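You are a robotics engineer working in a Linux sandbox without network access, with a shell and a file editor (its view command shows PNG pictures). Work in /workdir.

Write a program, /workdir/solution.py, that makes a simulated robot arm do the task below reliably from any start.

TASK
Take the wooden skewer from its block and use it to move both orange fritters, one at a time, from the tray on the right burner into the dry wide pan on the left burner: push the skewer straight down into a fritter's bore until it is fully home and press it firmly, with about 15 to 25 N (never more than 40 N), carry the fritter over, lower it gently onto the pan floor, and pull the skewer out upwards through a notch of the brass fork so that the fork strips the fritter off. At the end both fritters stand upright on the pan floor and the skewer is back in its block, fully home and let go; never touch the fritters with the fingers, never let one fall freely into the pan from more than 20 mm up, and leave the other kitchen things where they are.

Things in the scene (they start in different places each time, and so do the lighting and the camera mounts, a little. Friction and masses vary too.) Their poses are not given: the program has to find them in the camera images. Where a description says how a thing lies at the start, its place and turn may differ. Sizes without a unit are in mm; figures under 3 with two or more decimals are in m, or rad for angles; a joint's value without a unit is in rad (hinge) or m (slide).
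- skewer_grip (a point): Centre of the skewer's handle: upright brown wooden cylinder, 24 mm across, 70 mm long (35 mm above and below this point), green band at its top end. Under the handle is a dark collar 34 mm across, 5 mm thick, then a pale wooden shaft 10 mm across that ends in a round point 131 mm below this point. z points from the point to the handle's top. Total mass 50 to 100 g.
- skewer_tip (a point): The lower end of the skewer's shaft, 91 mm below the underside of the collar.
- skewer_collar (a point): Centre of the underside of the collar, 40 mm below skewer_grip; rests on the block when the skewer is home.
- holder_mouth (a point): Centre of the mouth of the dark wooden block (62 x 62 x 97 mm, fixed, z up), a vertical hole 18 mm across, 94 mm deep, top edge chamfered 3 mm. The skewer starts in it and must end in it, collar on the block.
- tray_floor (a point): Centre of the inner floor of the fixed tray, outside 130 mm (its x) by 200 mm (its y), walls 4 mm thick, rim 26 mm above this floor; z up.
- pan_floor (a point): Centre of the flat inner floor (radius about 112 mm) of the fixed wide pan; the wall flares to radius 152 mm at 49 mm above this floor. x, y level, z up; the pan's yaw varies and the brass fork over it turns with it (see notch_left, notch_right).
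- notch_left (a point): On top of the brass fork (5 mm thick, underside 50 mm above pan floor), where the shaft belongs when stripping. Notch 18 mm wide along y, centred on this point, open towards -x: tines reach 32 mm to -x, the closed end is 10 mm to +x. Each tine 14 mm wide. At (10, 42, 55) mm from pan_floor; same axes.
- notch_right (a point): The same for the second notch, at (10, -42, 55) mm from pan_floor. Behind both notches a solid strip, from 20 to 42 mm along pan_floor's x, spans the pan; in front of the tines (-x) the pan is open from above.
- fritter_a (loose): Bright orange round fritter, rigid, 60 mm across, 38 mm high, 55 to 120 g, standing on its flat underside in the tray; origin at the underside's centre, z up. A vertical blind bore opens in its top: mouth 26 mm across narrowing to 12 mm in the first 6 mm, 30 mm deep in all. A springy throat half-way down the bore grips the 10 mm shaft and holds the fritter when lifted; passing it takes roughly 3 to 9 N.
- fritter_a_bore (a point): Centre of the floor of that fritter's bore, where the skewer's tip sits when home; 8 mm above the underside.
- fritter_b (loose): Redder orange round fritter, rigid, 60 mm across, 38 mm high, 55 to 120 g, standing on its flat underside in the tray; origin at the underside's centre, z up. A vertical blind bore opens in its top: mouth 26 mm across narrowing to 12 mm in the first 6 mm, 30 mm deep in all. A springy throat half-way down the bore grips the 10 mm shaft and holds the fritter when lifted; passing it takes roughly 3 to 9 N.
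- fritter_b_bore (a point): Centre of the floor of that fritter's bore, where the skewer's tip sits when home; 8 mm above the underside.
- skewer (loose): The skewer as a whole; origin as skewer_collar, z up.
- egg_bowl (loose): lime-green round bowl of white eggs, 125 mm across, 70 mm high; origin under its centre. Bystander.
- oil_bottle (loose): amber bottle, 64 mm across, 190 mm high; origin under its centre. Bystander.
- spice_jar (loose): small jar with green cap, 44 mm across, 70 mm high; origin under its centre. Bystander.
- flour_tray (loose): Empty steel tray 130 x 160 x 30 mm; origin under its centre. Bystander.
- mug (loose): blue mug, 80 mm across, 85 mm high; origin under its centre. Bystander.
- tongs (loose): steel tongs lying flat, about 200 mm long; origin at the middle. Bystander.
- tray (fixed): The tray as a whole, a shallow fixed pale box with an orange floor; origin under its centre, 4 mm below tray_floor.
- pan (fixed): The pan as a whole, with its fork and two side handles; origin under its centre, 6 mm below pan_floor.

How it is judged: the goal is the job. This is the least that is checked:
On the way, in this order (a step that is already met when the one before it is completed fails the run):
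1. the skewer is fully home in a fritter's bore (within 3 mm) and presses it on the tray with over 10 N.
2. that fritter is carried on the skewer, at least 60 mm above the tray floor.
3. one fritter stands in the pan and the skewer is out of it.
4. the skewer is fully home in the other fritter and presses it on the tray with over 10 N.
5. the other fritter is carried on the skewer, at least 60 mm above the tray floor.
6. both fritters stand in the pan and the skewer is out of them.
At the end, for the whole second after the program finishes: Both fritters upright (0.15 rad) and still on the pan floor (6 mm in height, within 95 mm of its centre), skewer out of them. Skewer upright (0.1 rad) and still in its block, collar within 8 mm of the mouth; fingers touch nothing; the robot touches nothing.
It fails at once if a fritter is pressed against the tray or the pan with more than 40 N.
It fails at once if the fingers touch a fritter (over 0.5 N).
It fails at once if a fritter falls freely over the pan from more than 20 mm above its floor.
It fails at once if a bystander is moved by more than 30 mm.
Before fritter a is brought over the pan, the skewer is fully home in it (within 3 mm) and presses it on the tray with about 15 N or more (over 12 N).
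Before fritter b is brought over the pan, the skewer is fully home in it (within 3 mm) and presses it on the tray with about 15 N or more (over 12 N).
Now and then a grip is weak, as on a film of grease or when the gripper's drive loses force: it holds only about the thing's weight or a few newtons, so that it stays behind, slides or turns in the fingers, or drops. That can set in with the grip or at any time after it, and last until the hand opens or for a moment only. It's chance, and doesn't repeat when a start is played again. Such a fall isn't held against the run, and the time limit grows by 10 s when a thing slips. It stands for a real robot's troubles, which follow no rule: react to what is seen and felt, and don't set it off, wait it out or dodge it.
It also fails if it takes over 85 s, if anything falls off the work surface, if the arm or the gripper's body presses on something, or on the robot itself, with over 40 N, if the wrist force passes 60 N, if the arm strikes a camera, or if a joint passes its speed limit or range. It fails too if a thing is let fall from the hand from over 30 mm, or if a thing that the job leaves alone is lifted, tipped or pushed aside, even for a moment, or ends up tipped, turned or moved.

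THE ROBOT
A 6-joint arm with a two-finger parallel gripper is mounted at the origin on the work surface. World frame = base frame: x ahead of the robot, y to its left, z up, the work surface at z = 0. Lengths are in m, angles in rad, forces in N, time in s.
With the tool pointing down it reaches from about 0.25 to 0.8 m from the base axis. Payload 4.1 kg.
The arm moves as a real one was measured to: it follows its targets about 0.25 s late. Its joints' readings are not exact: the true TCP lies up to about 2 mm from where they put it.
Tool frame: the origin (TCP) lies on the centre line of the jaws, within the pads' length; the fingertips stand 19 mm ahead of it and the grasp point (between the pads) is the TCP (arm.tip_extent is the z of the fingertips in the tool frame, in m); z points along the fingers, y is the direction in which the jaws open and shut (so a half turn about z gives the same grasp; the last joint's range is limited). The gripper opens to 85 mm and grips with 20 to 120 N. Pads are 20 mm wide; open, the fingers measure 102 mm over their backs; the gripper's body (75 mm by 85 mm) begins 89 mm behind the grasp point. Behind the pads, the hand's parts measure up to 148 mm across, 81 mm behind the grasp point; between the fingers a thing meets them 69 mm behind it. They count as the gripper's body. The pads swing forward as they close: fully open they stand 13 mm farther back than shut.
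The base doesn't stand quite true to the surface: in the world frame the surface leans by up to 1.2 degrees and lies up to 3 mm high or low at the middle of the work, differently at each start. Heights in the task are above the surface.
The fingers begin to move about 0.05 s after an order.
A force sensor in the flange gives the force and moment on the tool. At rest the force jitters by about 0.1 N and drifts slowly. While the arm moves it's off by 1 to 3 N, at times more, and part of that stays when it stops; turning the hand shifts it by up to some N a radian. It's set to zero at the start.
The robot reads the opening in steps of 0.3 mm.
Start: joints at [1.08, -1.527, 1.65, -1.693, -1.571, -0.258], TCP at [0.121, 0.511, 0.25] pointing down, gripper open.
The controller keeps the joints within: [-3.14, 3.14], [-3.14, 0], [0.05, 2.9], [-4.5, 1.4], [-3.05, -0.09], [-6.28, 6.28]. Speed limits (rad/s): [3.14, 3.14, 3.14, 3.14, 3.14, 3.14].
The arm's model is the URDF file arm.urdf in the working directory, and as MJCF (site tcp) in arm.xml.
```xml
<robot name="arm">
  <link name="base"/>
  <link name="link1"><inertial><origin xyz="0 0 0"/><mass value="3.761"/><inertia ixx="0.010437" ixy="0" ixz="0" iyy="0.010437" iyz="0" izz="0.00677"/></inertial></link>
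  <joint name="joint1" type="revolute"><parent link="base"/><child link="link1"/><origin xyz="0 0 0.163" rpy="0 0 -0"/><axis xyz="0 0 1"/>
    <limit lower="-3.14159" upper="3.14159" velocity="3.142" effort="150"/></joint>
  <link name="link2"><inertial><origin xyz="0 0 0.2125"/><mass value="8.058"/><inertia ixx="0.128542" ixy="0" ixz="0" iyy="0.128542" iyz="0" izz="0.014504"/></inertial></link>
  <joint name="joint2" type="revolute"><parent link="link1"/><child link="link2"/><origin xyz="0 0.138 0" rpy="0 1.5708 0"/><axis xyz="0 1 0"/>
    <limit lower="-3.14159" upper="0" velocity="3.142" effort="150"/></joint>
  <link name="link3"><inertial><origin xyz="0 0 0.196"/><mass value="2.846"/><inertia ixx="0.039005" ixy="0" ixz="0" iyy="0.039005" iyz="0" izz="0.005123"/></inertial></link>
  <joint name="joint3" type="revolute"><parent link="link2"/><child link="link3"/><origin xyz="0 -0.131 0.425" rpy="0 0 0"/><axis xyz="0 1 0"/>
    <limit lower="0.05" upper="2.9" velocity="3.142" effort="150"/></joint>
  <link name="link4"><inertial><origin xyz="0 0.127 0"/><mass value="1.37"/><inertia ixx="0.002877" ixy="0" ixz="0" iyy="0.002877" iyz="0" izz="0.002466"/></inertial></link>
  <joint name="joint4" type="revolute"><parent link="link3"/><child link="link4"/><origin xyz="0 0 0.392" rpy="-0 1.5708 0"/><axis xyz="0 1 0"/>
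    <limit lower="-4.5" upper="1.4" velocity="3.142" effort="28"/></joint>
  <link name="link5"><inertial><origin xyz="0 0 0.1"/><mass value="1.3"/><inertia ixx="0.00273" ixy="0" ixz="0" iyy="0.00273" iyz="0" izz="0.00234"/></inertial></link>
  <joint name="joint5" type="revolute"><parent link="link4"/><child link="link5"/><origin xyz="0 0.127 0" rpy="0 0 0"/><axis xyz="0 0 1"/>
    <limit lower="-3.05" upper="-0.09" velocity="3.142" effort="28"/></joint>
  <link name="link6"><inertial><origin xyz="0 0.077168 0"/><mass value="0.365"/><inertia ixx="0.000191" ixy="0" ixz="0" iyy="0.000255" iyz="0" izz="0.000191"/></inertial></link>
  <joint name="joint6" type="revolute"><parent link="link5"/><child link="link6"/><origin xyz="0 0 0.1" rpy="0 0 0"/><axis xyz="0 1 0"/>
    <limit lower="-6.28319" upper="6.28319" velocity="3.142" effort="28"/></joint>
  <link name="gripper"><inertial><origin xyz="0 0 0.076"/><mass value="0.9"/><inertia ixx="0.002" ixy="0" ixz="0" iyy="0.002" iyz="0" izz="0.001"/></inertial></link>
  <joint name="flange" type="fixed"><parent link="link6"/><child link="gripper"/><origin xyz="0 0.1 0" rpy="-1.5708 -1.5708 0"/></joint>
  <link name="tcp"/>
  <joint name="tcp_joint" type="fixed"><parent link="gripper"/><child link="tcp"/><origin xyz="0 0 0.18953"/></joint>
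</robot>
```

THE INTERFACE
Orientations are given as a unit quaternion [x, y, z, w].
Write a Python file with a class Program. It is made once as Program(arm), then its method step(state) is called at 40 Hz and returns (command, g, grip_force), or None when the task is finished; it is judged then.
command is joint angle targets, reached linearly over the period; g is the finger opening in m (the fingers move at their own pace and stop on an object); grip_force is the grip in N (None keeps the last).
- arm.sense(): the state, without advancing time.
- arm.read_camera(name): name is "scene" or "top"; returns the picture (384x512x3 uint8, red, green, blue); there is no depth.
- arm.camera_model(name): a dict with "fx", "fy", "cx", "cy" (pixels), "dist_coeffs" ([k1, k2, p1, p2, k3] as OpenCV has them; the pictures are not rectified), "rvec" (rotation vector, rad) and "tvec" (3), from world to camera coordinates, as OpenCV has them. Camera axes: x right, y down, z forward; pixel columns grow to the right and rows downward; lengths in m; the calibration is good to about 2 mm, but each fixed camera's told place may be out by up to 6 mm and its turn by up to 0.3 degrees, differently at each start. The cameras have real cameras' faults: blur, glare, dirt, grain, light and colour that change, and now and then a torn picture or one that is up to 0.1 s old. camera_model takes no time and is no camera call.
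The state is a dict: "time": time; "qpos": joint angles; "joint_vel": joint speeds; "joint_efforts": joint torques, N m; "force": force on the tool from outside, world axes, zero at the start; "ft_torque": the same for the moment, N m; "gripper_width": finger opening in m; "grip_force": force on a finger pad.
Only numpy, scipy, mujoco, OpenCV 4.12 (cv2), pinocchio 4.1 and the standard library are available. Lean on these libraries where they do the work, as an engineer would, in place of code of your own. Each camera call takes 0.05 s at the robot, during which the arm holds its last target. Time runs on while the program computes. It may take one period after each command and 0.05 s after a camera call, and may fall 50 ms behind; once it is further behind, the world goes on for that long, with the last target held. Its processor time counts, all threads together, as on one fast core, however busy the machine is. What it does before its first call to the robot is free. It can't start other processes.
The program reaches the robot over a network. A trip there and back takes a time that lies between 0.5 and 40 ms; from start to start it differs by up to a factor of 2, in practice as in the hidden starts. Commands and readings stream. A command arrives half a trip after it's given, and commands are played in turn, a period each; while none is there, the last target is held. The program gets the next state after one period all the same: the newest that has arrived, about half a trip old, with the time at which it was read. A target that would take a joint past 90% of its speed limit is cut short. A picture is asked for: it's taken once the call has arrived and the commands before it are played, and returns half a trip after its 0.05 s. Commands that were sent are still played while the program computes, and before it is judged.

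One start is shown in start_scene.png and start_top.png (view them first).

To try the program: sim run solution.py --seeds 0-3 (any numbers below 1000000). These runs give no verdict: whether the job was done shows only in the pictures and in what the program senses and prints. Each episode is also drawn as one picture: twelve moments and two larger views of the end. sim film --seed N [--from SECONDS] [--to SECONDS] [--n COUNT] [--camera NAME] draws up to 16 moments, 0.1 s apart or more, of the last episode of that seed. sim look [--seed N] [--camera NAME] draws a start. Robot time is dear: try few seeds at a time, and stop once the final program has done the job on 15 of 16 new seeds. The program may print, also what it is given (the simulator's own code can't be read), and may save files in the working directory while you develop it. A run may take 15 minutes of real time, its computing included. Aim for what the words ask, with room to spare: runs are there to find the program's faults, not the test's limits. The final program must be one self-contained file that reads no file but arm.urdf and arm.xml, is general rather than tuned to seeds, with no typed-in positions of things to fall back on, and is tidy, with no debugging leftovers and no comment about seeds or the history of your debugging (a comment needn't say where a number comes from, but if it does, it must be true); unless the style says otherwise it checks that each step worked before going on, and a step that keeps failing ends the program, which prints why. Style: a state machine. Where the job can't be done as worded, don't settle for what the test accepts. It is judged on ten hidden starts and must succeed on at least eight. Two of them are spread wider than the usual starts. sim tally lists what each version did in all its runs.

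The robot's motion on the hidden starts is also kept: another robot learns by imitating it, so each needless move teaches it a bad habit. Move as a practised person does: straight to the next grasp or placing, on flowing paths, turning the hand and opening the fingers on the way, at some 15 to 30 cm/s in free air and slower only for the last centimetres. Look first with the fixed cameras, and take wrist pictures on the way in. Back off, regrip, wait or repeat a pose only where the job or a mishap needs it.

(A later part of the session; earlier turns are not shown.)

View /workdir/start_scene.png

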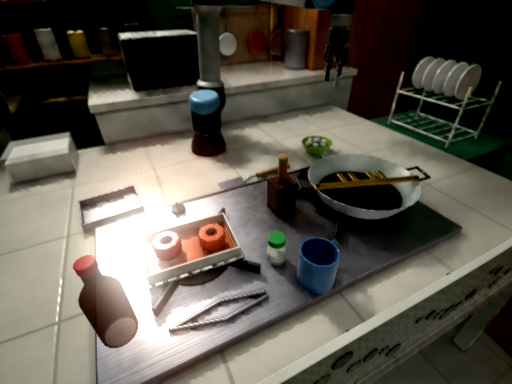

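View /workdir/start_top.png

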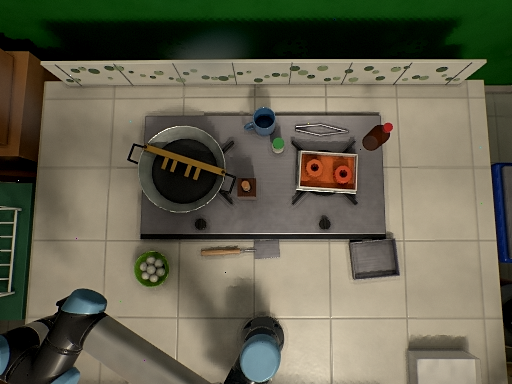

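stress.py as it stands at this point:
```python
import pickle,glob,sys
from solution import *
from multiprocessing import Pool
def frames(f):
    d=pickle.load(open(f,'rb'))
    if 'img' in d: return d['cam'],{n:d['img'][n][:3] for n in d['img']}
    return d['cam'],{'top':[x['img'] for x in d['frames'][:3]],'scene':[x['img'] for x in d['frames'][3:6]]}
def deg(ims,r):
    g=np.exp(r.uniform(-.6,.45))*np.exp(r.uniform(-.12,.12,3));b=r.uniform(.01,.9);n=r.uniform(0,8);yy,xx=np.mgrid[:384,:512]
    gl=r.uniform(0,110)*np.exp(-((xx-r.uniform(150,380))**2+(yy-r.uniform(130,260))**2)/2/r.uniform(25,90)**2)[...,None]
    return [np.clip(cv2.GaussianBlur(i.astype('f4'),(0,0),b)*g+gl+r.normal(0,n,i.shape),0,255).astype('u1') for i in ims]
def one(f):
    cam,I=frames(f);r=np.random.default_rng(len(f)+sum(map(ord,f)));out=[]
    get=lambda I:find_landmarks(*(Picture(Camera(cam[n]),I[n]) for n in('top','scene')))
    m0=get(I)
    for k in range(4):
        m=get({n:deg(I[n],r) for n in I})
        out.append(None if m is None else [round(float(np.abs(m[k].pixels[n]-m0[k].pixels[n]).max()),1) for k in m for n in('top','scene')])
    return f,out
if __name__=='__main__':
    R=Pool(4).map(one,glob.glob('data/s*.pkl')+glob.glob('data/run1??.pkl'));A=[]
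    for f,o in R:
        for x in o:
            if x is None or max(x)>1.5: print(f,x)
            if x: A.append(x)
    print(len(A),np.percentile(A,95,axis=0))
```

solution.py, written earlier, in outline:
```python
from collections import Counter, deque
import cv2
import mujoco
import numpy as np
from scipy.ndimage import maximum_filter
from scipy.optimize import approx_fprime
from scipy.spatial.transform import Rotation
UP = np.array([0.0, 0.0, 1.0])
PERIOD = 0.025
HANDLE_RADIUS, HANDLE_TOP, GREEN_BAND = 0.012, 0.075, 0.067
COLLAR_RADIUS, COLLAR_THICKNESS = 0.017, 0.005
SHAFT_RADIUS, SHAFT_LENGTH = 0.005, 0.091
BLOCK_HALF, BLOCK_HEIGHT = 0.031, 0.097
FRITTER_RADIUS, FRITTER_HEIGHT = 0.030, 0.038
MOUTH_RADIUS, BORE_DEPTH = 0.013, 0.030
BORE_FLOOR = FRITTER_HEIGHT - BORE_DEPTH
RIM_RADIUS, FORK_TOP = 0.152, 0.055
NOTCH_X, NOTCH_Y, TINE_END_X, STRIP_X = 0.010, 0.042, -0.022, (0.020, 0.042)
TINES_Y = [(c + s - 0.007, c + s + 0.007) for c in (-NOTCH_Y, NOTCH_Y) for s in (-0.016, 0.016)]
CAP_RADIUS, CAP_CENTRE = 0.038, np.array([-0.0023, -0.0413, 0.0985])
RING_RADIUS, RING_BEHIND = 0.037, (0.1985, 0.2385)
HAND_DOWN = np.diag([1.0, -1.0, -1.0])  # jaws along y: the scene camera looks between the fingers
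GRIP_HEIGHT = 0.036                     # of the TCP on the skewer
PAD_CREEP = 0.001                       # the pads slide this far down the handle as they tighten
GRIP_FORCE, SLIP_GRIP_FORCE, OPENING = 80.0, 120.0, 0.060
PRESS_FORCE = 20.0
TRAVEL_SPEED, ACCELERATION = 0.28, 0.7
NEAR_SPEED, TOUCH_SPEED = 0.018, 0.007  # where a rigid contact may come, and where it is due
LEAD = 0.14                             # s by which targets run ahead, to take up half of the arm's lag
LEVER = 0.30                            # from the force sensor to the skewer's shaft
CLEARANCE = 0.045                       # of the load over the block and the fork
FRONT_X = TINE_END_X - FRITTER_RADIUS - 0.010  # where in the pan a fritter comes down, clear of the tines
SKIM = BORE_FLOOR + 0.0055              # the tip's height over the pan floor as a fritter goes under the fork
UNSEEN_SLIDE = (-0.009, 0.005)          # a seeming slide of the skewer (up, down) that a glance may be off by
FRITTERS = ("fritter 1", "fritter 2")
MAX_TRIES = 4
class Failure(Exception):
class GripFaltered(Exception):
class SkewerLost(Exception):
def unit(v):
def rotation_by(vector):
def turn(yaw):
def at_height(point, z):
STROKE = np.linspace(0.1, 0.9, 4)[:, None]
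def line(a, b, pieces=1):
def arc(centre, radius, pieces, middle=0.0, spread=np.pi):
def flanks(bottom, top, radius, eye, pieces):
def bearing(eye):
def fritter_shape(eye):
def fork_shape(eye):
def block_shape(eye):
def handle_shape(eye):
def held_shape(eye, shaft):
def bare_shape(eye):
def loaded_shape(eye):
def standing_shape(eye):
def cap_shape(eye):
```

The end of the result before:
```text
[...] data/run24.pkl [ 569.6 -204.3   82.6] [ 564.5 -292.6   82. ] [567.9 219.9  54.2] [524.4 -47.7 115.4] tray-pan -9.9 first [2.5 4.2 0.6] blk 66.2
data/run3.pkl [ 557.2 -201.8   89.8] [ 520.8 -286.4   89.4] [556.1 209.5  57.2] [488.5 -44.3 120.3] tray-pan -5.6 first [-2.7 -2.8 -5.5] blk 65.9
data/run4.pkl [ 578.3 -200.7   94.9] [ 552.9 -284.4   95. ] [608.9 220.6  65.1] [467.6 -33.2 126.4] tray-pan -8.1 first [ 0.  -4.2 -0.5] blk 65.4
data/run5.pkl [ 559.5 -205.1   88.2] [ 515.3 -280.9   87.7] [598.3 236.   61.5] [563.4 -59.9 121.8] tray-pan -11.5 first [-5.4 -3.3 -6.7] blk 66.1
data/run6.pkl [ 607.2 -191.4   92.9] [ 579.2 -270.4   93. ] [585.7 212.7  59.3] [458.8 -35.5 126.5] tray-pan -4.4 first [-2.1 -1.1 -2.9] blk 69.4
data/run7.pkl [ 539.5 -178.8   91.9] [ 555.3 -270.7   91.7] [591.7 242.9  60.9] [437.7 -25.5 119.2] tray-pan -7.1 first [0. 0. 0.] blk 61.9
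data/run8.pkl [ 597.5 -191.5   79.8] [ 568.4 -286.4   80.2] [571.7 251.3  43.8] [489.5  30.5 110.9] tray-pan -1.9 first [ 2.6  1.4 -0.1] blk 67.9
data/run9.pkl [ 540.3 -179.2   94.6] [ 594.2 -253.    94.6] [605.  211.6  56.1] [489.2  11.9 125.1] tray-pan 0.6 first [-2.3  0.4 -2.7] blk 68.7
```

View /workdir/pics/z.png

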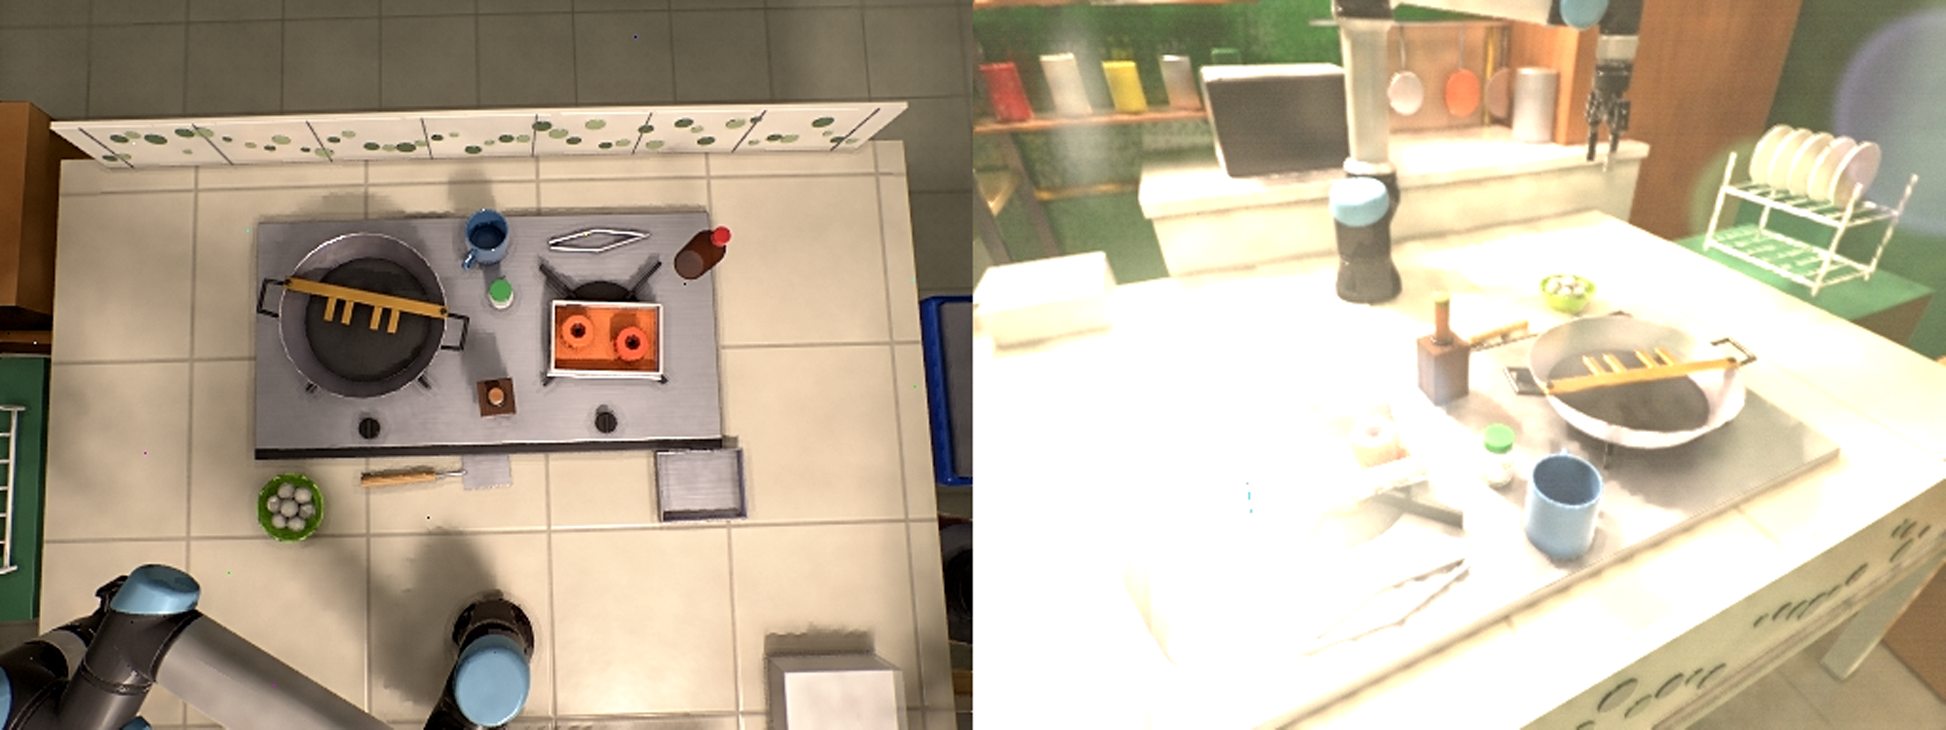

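```bash
cd /workdir && cat > sc.py <<'E'
from stress import *
np.set_printoptions(precision=2,suppress=True,linewidth=220)
def one(f):
    cam,I=frames(f)
    P=[Picture(Camera(cam[n]),I[n]) for n in('top','scene')]
    m=find_landmarks(*P)
    return f,np.array([m[k].scores[n] for n in('top','scene') for k in m]),np.array([m[k].point[2]*1e3 for k in m]).round(),np.array([m[k].pixels['scene']-P[1].camera.project(m[k].point) for k in m]).ravel().round(1)
if __name__=='__main__':
    for r in Pool(4).map(one,sorted(glob.glob('data/s*.pkl')+glob.glob('data/run[12]??.pkl')+glob.glob('data/run2[0-4].pkl'))): print(*r)
E
python sc.py; python - <<'E'
import pickle,numpy as np,cv2
from solution import *
d=pickle.load(open('data/run203.pkl','rb'));row=[]
for n in d['cam']: print(n,Camera(d['cam'][n]).told_centre,d['cam'][n]['fx'])
for e in d['ev']:
    if e['kind']!='wrist': continue
    c=Camera(d['cam'][e['name']]);o=c.outline(cap_shape if e['name']=='top' else ring_shape,e['point']).reshape(-1,2);sh=e['pixel']-c.project(e['point']);print(sh);o=o+sh+60
    im=cv2.copyMakeBorder(d['frames'][e['frame']]['img'][...,::-1],60,60,60,60,0);u,v=((o.max(0)+o.min(0))/2).astype(int);f=6
    k=cv2.resize(im[v-45:v+45,u-45:u+45],None,fx=f,fy=f,interpolation=cv2.INTER_CUBIC)
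    for p in o: cv2.circle(k,tuple(map(int,((p-[u-45,v-45]+.5)*f-.5).round())),0,(0,0,255),2)
    row.append(k)
S=[f for f in d['frames'] if f['name']=='scene']
print([(round(f['time'],1),int(f['img'].mean())) for f in S])
cv2.imwrite('pics/z.png',np.vstack([np.hstack(row+[row[0]*0])[:,:1536],np.hstack([S[i]['img'][...,::-1] for i in (3,4,5)]),np.hstack([S[i]['img'][...,::-1] for i in (6,7,9)])]))
E
```

View /workdir/pics/z.png

```text
data/run100.pkl [2.39 2.28 3.42 2.38 2.49 2.23 2.95 2.44] [ 89.  89.  57. 120.] [4.2 0.2 4.2 0.2 5.2 1.3 3.4 0. ]
data/run101.pkl [2.39 2.25 2.82 2.25 2.1  2.11 2.14 1.94] [ 86.  86.  48. 105.] [ 0.9  0.1  0.8  0.   0.6 -0.2  0.6 -1.4]
data/run102.pkl [2.38 2.38 3.55 2.54 2.2  2.05 2.2  2.24] [ 86.  86.  60. 117.] [-3.2 -0.6 -3.3 -0.2 -3.   0.9 -2.1 -0.3]
data/run103.pkl [2.21 2.14 2.95 2.68 2.68 2.38 2.19 2.21] [ 77.  77.  45. 108.] [-7.  -0.4 -7.6  0.  -5.4  0.  -6.4 -0.2]
data/run104.pkl [2.43 2.42 3.26 2.45 2.44 2.37 2.35 2.2 ] [ 77.  77.  45. 108.] [ 0.6  0.   0.5  0.2  1.4 -0.   0.6 -0.4]
data/run105.pkl [2.32 2.21 2.55 2.55 1.86 1.76 2.06 2.09] [ 98.  98.  60. 123.] [-6.   0.4 -6.8  0.6 -5.  -1.1 -4.7 -1.7]
data/run106.pkl [2.54 2.45 3.25 3.09 2.31 2.15 2.75 2.72] [ 89.  89.  63. 114.] [ 0.6  0.2  0.2  0.6  1.   0.5  1.3 -1.5]
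data/run107.pkl [2.38 2.22 3.01 2.56 2.86 2.67 2.34 2.85] [ 83.  83.  45. 108.] [ 2.3  0.3  3.2  0.   2.2  0.2  1.8 -1.4]
data/run108.pkl [2.22 2.21 2.95 2.36 1.82 1.86 1.91 2.1 ] [ 95.  95.  63. 120.] [ 1.6  0.4  1.8  0.6  0.4  0.5  0.9 -0.9]
data/run109.pkl [2.32 2.35 2.85 2.5  2.07 1.85 1.89 1.84] [ 98.  98.  54. 117.] [ 6.2  0.4  7.2  0.   5.2  0.4  4.9 -0.9]
data/run110.pkl [2.03 1.82 3.16 2.16 1.9  1.69 2.08 1.96] [74. 74. 36. 99.] [ 2.   0.2  1.6 -0.2  2.4 -1.4  2.4 -0.6]
data/run111.pkl [2.54 2.78 3.17 2.46 2.58 2.66 2.64 2.04] [ 95.  95.  57. 120.] [ 3.4  0.6  3.4  0.2  1.   0.5  2.1 -0.3]
data/run20.pkl [2.43 2.35 2.91 2.5  2.57 2.31 2.46 2.27] [ 92.  92.  48. 117.] [ 1.2  0.4  1.1 -0.5  0.4 -0.1  0.6 -0.2]
data/run203.pkl [2.38 2.36 2.85 2.55 0.6  0.45 1.47 1.33] [ 59.  59.  39. 108.] [ 2.2  0.3  0.5 -1.5 -2.4 -1.4 -2.6 -0.4]
data/run21.pkl [2.5  2.55 3.46 2.67 2.09 1.77 1.89 1.42] [ 92.  92.  54. 117.] [-3.6 -0.4 -4.  -0.6 -2.8  0.2 -3.8 -1.4]
data/run22.pkl [2.47 2.43 3.49 2.7  2.02 1.73 2.05 1.63] [ 89.  89.  51. 114.] [ 2.   0.6  2.3  0.1  1.2  0.3  1.2 -0.4]
data/run23.pkl [1.88 2.15 3.18 2.75 1.91 1.89 1.85 1.8 ] [ 95.  95.  51. 120.] [ 3.2  0.2  2.6 -0.2  0.6 -1.2  1.4  0.2]
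data/run24.pkl [2.39 2.36 3.57 2.66 2.25 2.03 2.18 2.58] [ 77.  77.  45. 108.] [-1.9 -0.2 -2.6  0.  -1.  -1.6 -1.2 -0.4]
data/s0.pkl [2.27 2.19 2.94 1.91 2.58 2.39 2.58 2.47] [ 74.  74.  42. 105.] [-3.5 -0.4 -3.6 -0.4 -1.2 -0.2 -2.8 -0.6]
data/s1.pkl [2.45 2.3  3.22 2.03 2.32 2.11 1.67 2.45] [ 95.  95.  69. 126.] [-2.2 -0.4 -2.8  0.4 -1.6 -0.  -1.6 -0.5]
data/s10.pkl [2.41 2.21 3.37 2.17 2.65 2.29 2.74 2.44] [ 86.  86.  60. 117.] [ 1.8  0.4  1.6  0.4  2.   1.4  1.2 -0.8]
data/s11.pkl [1.89 1.73 2.48 1.96 2.58 2.76 2.26 1.87] [ 80.  80.  42. 111.] [-1.  -0.4 -0.6 -0.2 -0.8 -0.6 -0.8  0.5]
data/s12.pkl [2.39 2.5  3.64 2.66 1.72 1.86 1.48 1.78] [ 86.  86.  48. 111.] [-0.8  0.2 -0.5  0.5 -1.2  1.2 -0.4  0.2]
data/s13.pkl [2.48 2.26 3.05 2.6  2.32 2.13 2.51 2.17] [ 89.  89.  51. 114.] [-1.4 -0.  -1.2  0.  -2.4 -1.1 -1.3 -0.9]
data/s14.pkl [2.1  2.08 3.35 2.38 2.05 1.86 2.23 1.59] [ 89.  89.  51. 114.] [-1.   0.7 -1.2  0.2 -1.2  0.2 -1.  -0.4]
data/s15.pkl [2.3  2.25 3.38 3.01 2.22 2.14 2.23 2.41] [ 80.  80.  54. 111.] [-1.7  0.4 -1.9  0.7 -1.2  1.  -1.  -0.2]
data/s16.pkl [2.44 2.47 3.26 2.34 1.93 1.81 2.13 1.78] [ 86.  86.  48. 111.] [ 4.6  0.2  5.  -0.4  3.2  0.   3.2 -1. ]
data/s17.pkl [2.53 2.45 3.44 2.11 2.39 2.07 1.62 2.4 ] [ 74.  74.  48. 105.] [-1.4 -0.4 -2.   0.4  0.2 -1.  -0.4 -1.2]
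data/s18.pkl [2.28 2.28 3.06 2.09 2.5  2.48 2.05 2.15] [ 83.  83.  51. 120.] [ 0.1 -0.6 -0.1 -0.8  0.2  0.2 -0.   0.8]
data/s19.pkl [2.33 2.33 3.28 2.36 2.25 2.25 2.27 1.86] [ 89.  89.  57. 120.] [-2.8 -0.2 -2.8 -0.2 -2.2 -0.3 -2.8 -0.2]
data/s2.pkl [2.4  2.19 3.66 1.88 2.15 1.96 2.6  1.62] [ 89.  89.  57. 120.] [-0.2  0.2 -0.1  0.8 -2.  -0.8 -1.1  0.6]
data/s3.pkl [2.57 2.31 2.98 2.08 1.9  1.75 2.1  1.67] [ 83.  83.  51. 108.] [ 1.6 -0.4  1.8 -0.4  0.8 -0.2  1.  -1.2]
data/s4.pkl [2.3  2.26 3.09 2.32 2.64 2.59 2.42 2.27] [ 89.  89.  57. 126.] [ 0.2 -0.2 -0.2 -0.4  0.8  0.3 -0.2  1.2]
data/s5.pkl [2.38 2.14 3.15 2.32 2.52 2.35 2.68 2.75] [ 80.  80.  60. 111.] [-0.7 -0.  -0.8  0.4  0.4  1.3  0.  -1. ]
data/s6.pkl [2.32 2.29 2.84 2.58 2.29 2.47 2.17 1.92] [ 86.  86.  54. 117.] [ 1.  -0.   1.6  0.   1.2  0.2  1.  -0.6]
data/s7.pkl [2.37 2.32 3.33 2.55 2.3  2.19 2.14 2.26] [ 86.  86.  54. 117.] [ 1.2 -0.8  1.2 -0.4  1.6 -1.3  1.4  0.2]
data/s8.pkl [2.6  2.57 3.19 2.9  2.1  2.23 2.17 1.94] [ 80.  80.  42. 105.] [ 2.  -0.4  2.  -0.4  0.2 -0.2  1.4 -1. ]
data/s9.pkl [2.27 1.98 2.88 2.22 2.57 2.26 2.67 2.88] [ 92.  92.  60. 117.] [-1.6 -0.2 -1.8 -0.4 -2.2  1.2 -2.2 -1.4]
top [ 0.37385593 -0.01198916  1.25347678] 345.12
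scene [ 1.04848562 -0.29141238  0.53905004] 270.992
[-2.08549725  2.14358508]
[0.1483377 0.3995364]
[(0.2, 202), (0.3, 194), (0.3, 194), (3.8, 217), (5.3, 194), (7.0, 195), (8.0, 180), (8.1, 194), (8.1, 202), (9.6, 194), (9.6, 194), (9.7, 194), (11.2, 203), (11.3, 225), (11.3, 194), (12.9, 194), (12.9, 223), (13.0, 174)]
```

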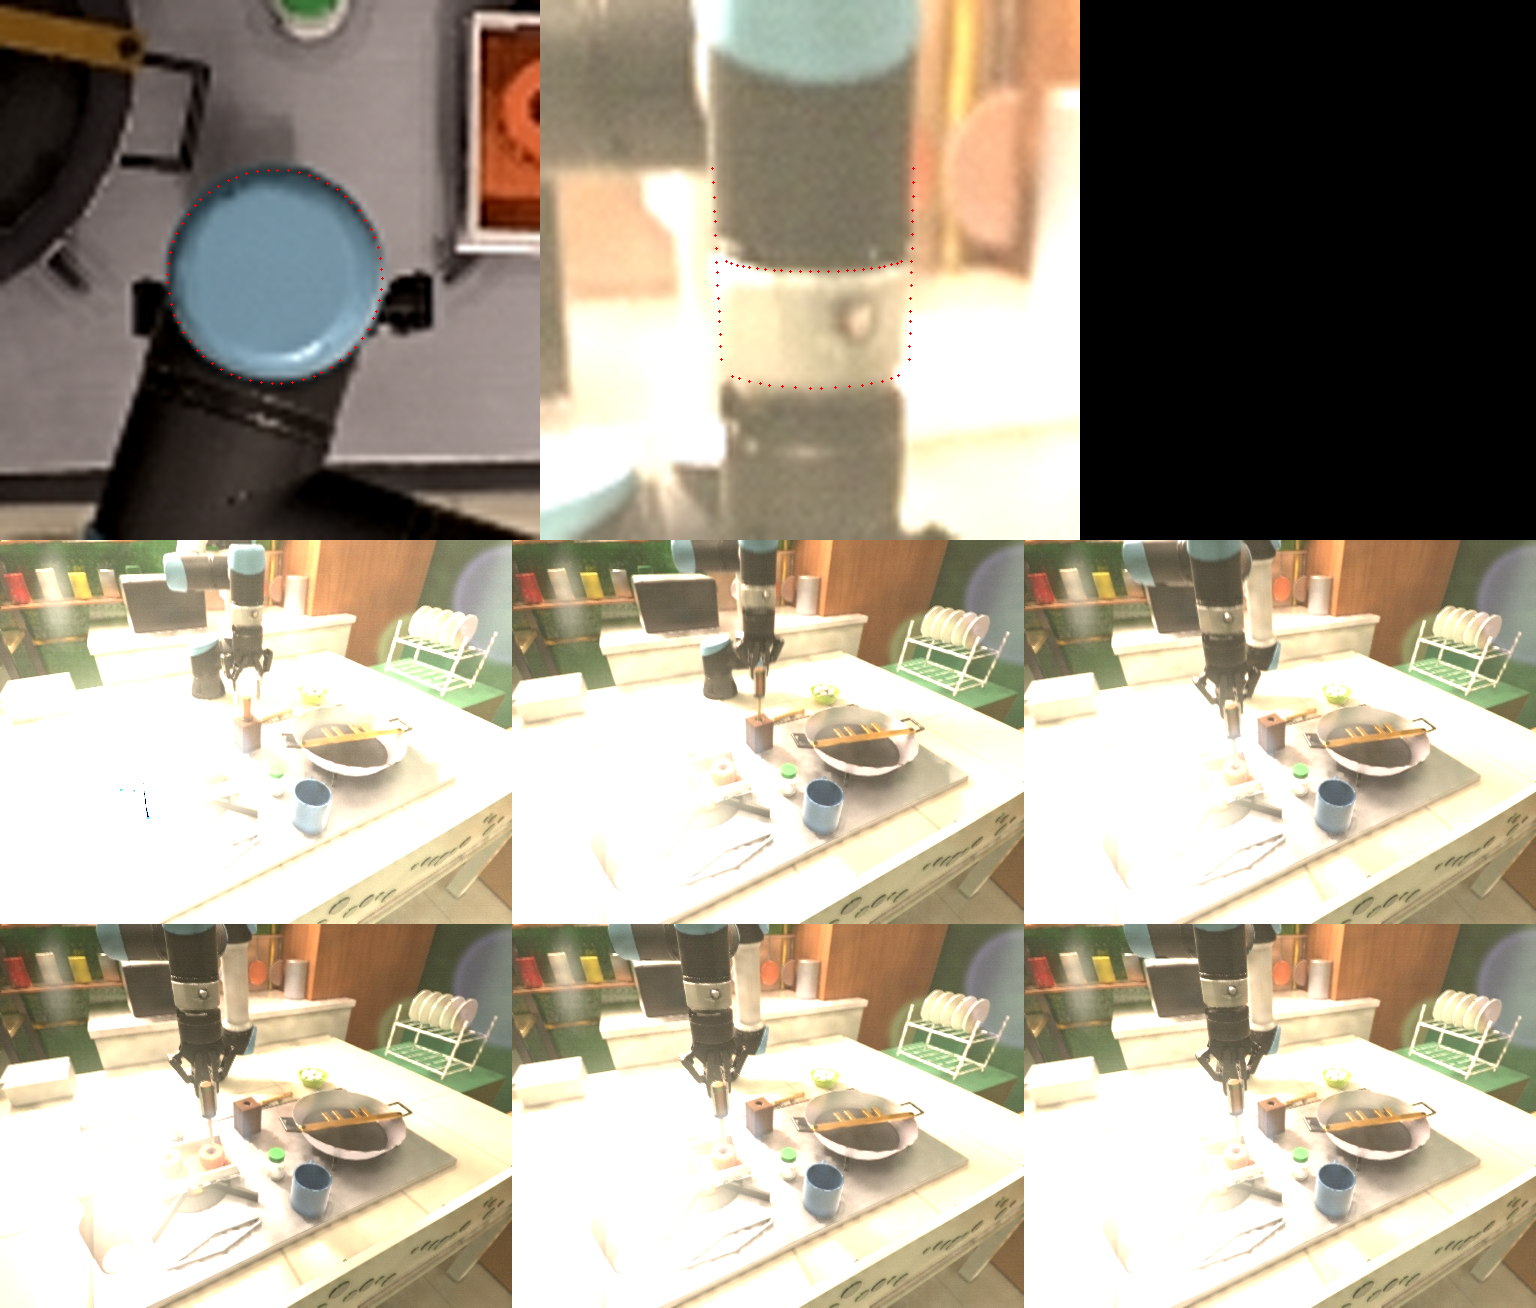

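```bash
cd /workdir && time sim look --seed 203 --camera scene; ls -t pics | head -3; sed -n '/def stand_skewer/,/def sight_standing/p' solution.py
```

```text
picture: /workdir/pics/look_3.png
look_3.png
z.png
film_65_203.png
    def stand_skewer(self, lean):
        """Believe the skewer to stand on its support, with its handle off the upright by about lean."""
        if self.support == "block":
            name, offset, rise = "block", -SHAFT_LENGTH * UP, 0.0003
        elif self.support == "tray":
            name, offset, rise = self.fritter, -BORE_DEPTH * UP, 0.005
        else:
            name, offset, rise = "pan", self.in_pan(self.stand_x, BORE_FLOOR) - self.belief["pan"], 0.006
        for end in ("tip", "handle"):
            self.belief.reset(end, self.belief[name], 0.5)
        self.belief.observe(["tip", name], np.subtract, offset, [0.0015, 0.0015, rise])
        self.belief.observe(["handle", "tip"], np.subtract, (HANDLE_TOP + SHAFT_LENGTH) * UP, [lean, lean, 0.0003])

    def sight_standing(self):

real	0m2.761s
user	0m0.068s
sys	0m0.014s
```

View /workdir/pics/look_3.png

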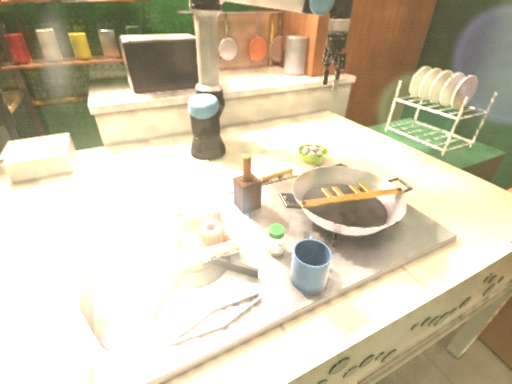

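```bash
cd /workdir && mkdir -p looks && for s in $(seq 300 419); do for c in scene top; do p=$(sim look --seed $s --camera $c | awk '/picture/{print $2}'); [ -n "$p" ] && mv $p looks/${c}_$s.png; done; done; ls looks | wc -l
python - <<'E'
import cv2,glob,numpy as np
for c,(v0,v1,u0,u1) in (('scene',(160,290,130,420)),('top',(115,235,130,380))):
    R=[]
    for f in glob.glob(f'looks/{c}_*.png'):
        im=cv2.imread(f);r=im[v0:v1,u0:u1];R.append(((r.min(axis=2)>235).mean(),r.mean(),f,im))
    R.sort(key=lambda r:-r[0]);dark=sorted(R,key=lambda r:r[1])[:3]
    print([(round(r[0],2),r[2][-7:-4]) for r in R[:12]],[(round(r[1]),r[2][-7:-4]) for r in dark])
    T=[cv2.putText(r[3].copy(),r[2][-7:-4],(5,25),0,.8,(255,0,0),2) for r in R[:9]+dark]
    cv2.imwrite(f'pics/z_{c}.png',np.vstack([np.hstack(T[i:i+4]) for i in (0,4,8)]))
E
```

View /workdir/pics/z_scene.png

View /workdir/pics/z_top.png

```text
240
[(np.float64(0.66), '373'), (np.float64(0.56), '399'), (np.float64(0.48), '349'), (np.float64(0.46), '412'), (np.float64(0.45), '317'), (np.float64(0.44), '404'), (np.float64(0.4), '364'), (np.float64(0.38), '371'), (np.float64(0.36), '395'), (np.float64(0.35), '393'), (np.float64(0.34), '335'), (np.float64(0.34), '314')] [(44, '326'), (61, '359'), (68, '324')]
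[(np.float64(0.17), '408'), (np.float64(0.14), '362'), (np.float64(0.12), '345'), (np.float64(0.12), '372'), (np.float64(0.1), '318'), (np.float64(0.09), '326'), (np.float64(0.09), '339'), (np.float64(0.08), '323'), (np.float64(0.08), '363'), (np.float64(0.08), '327'), (np.float64(0.08), '361'), (np.float64(0.08), '419')] [(55, '398'), (63, '412'), (63, '335')]
```

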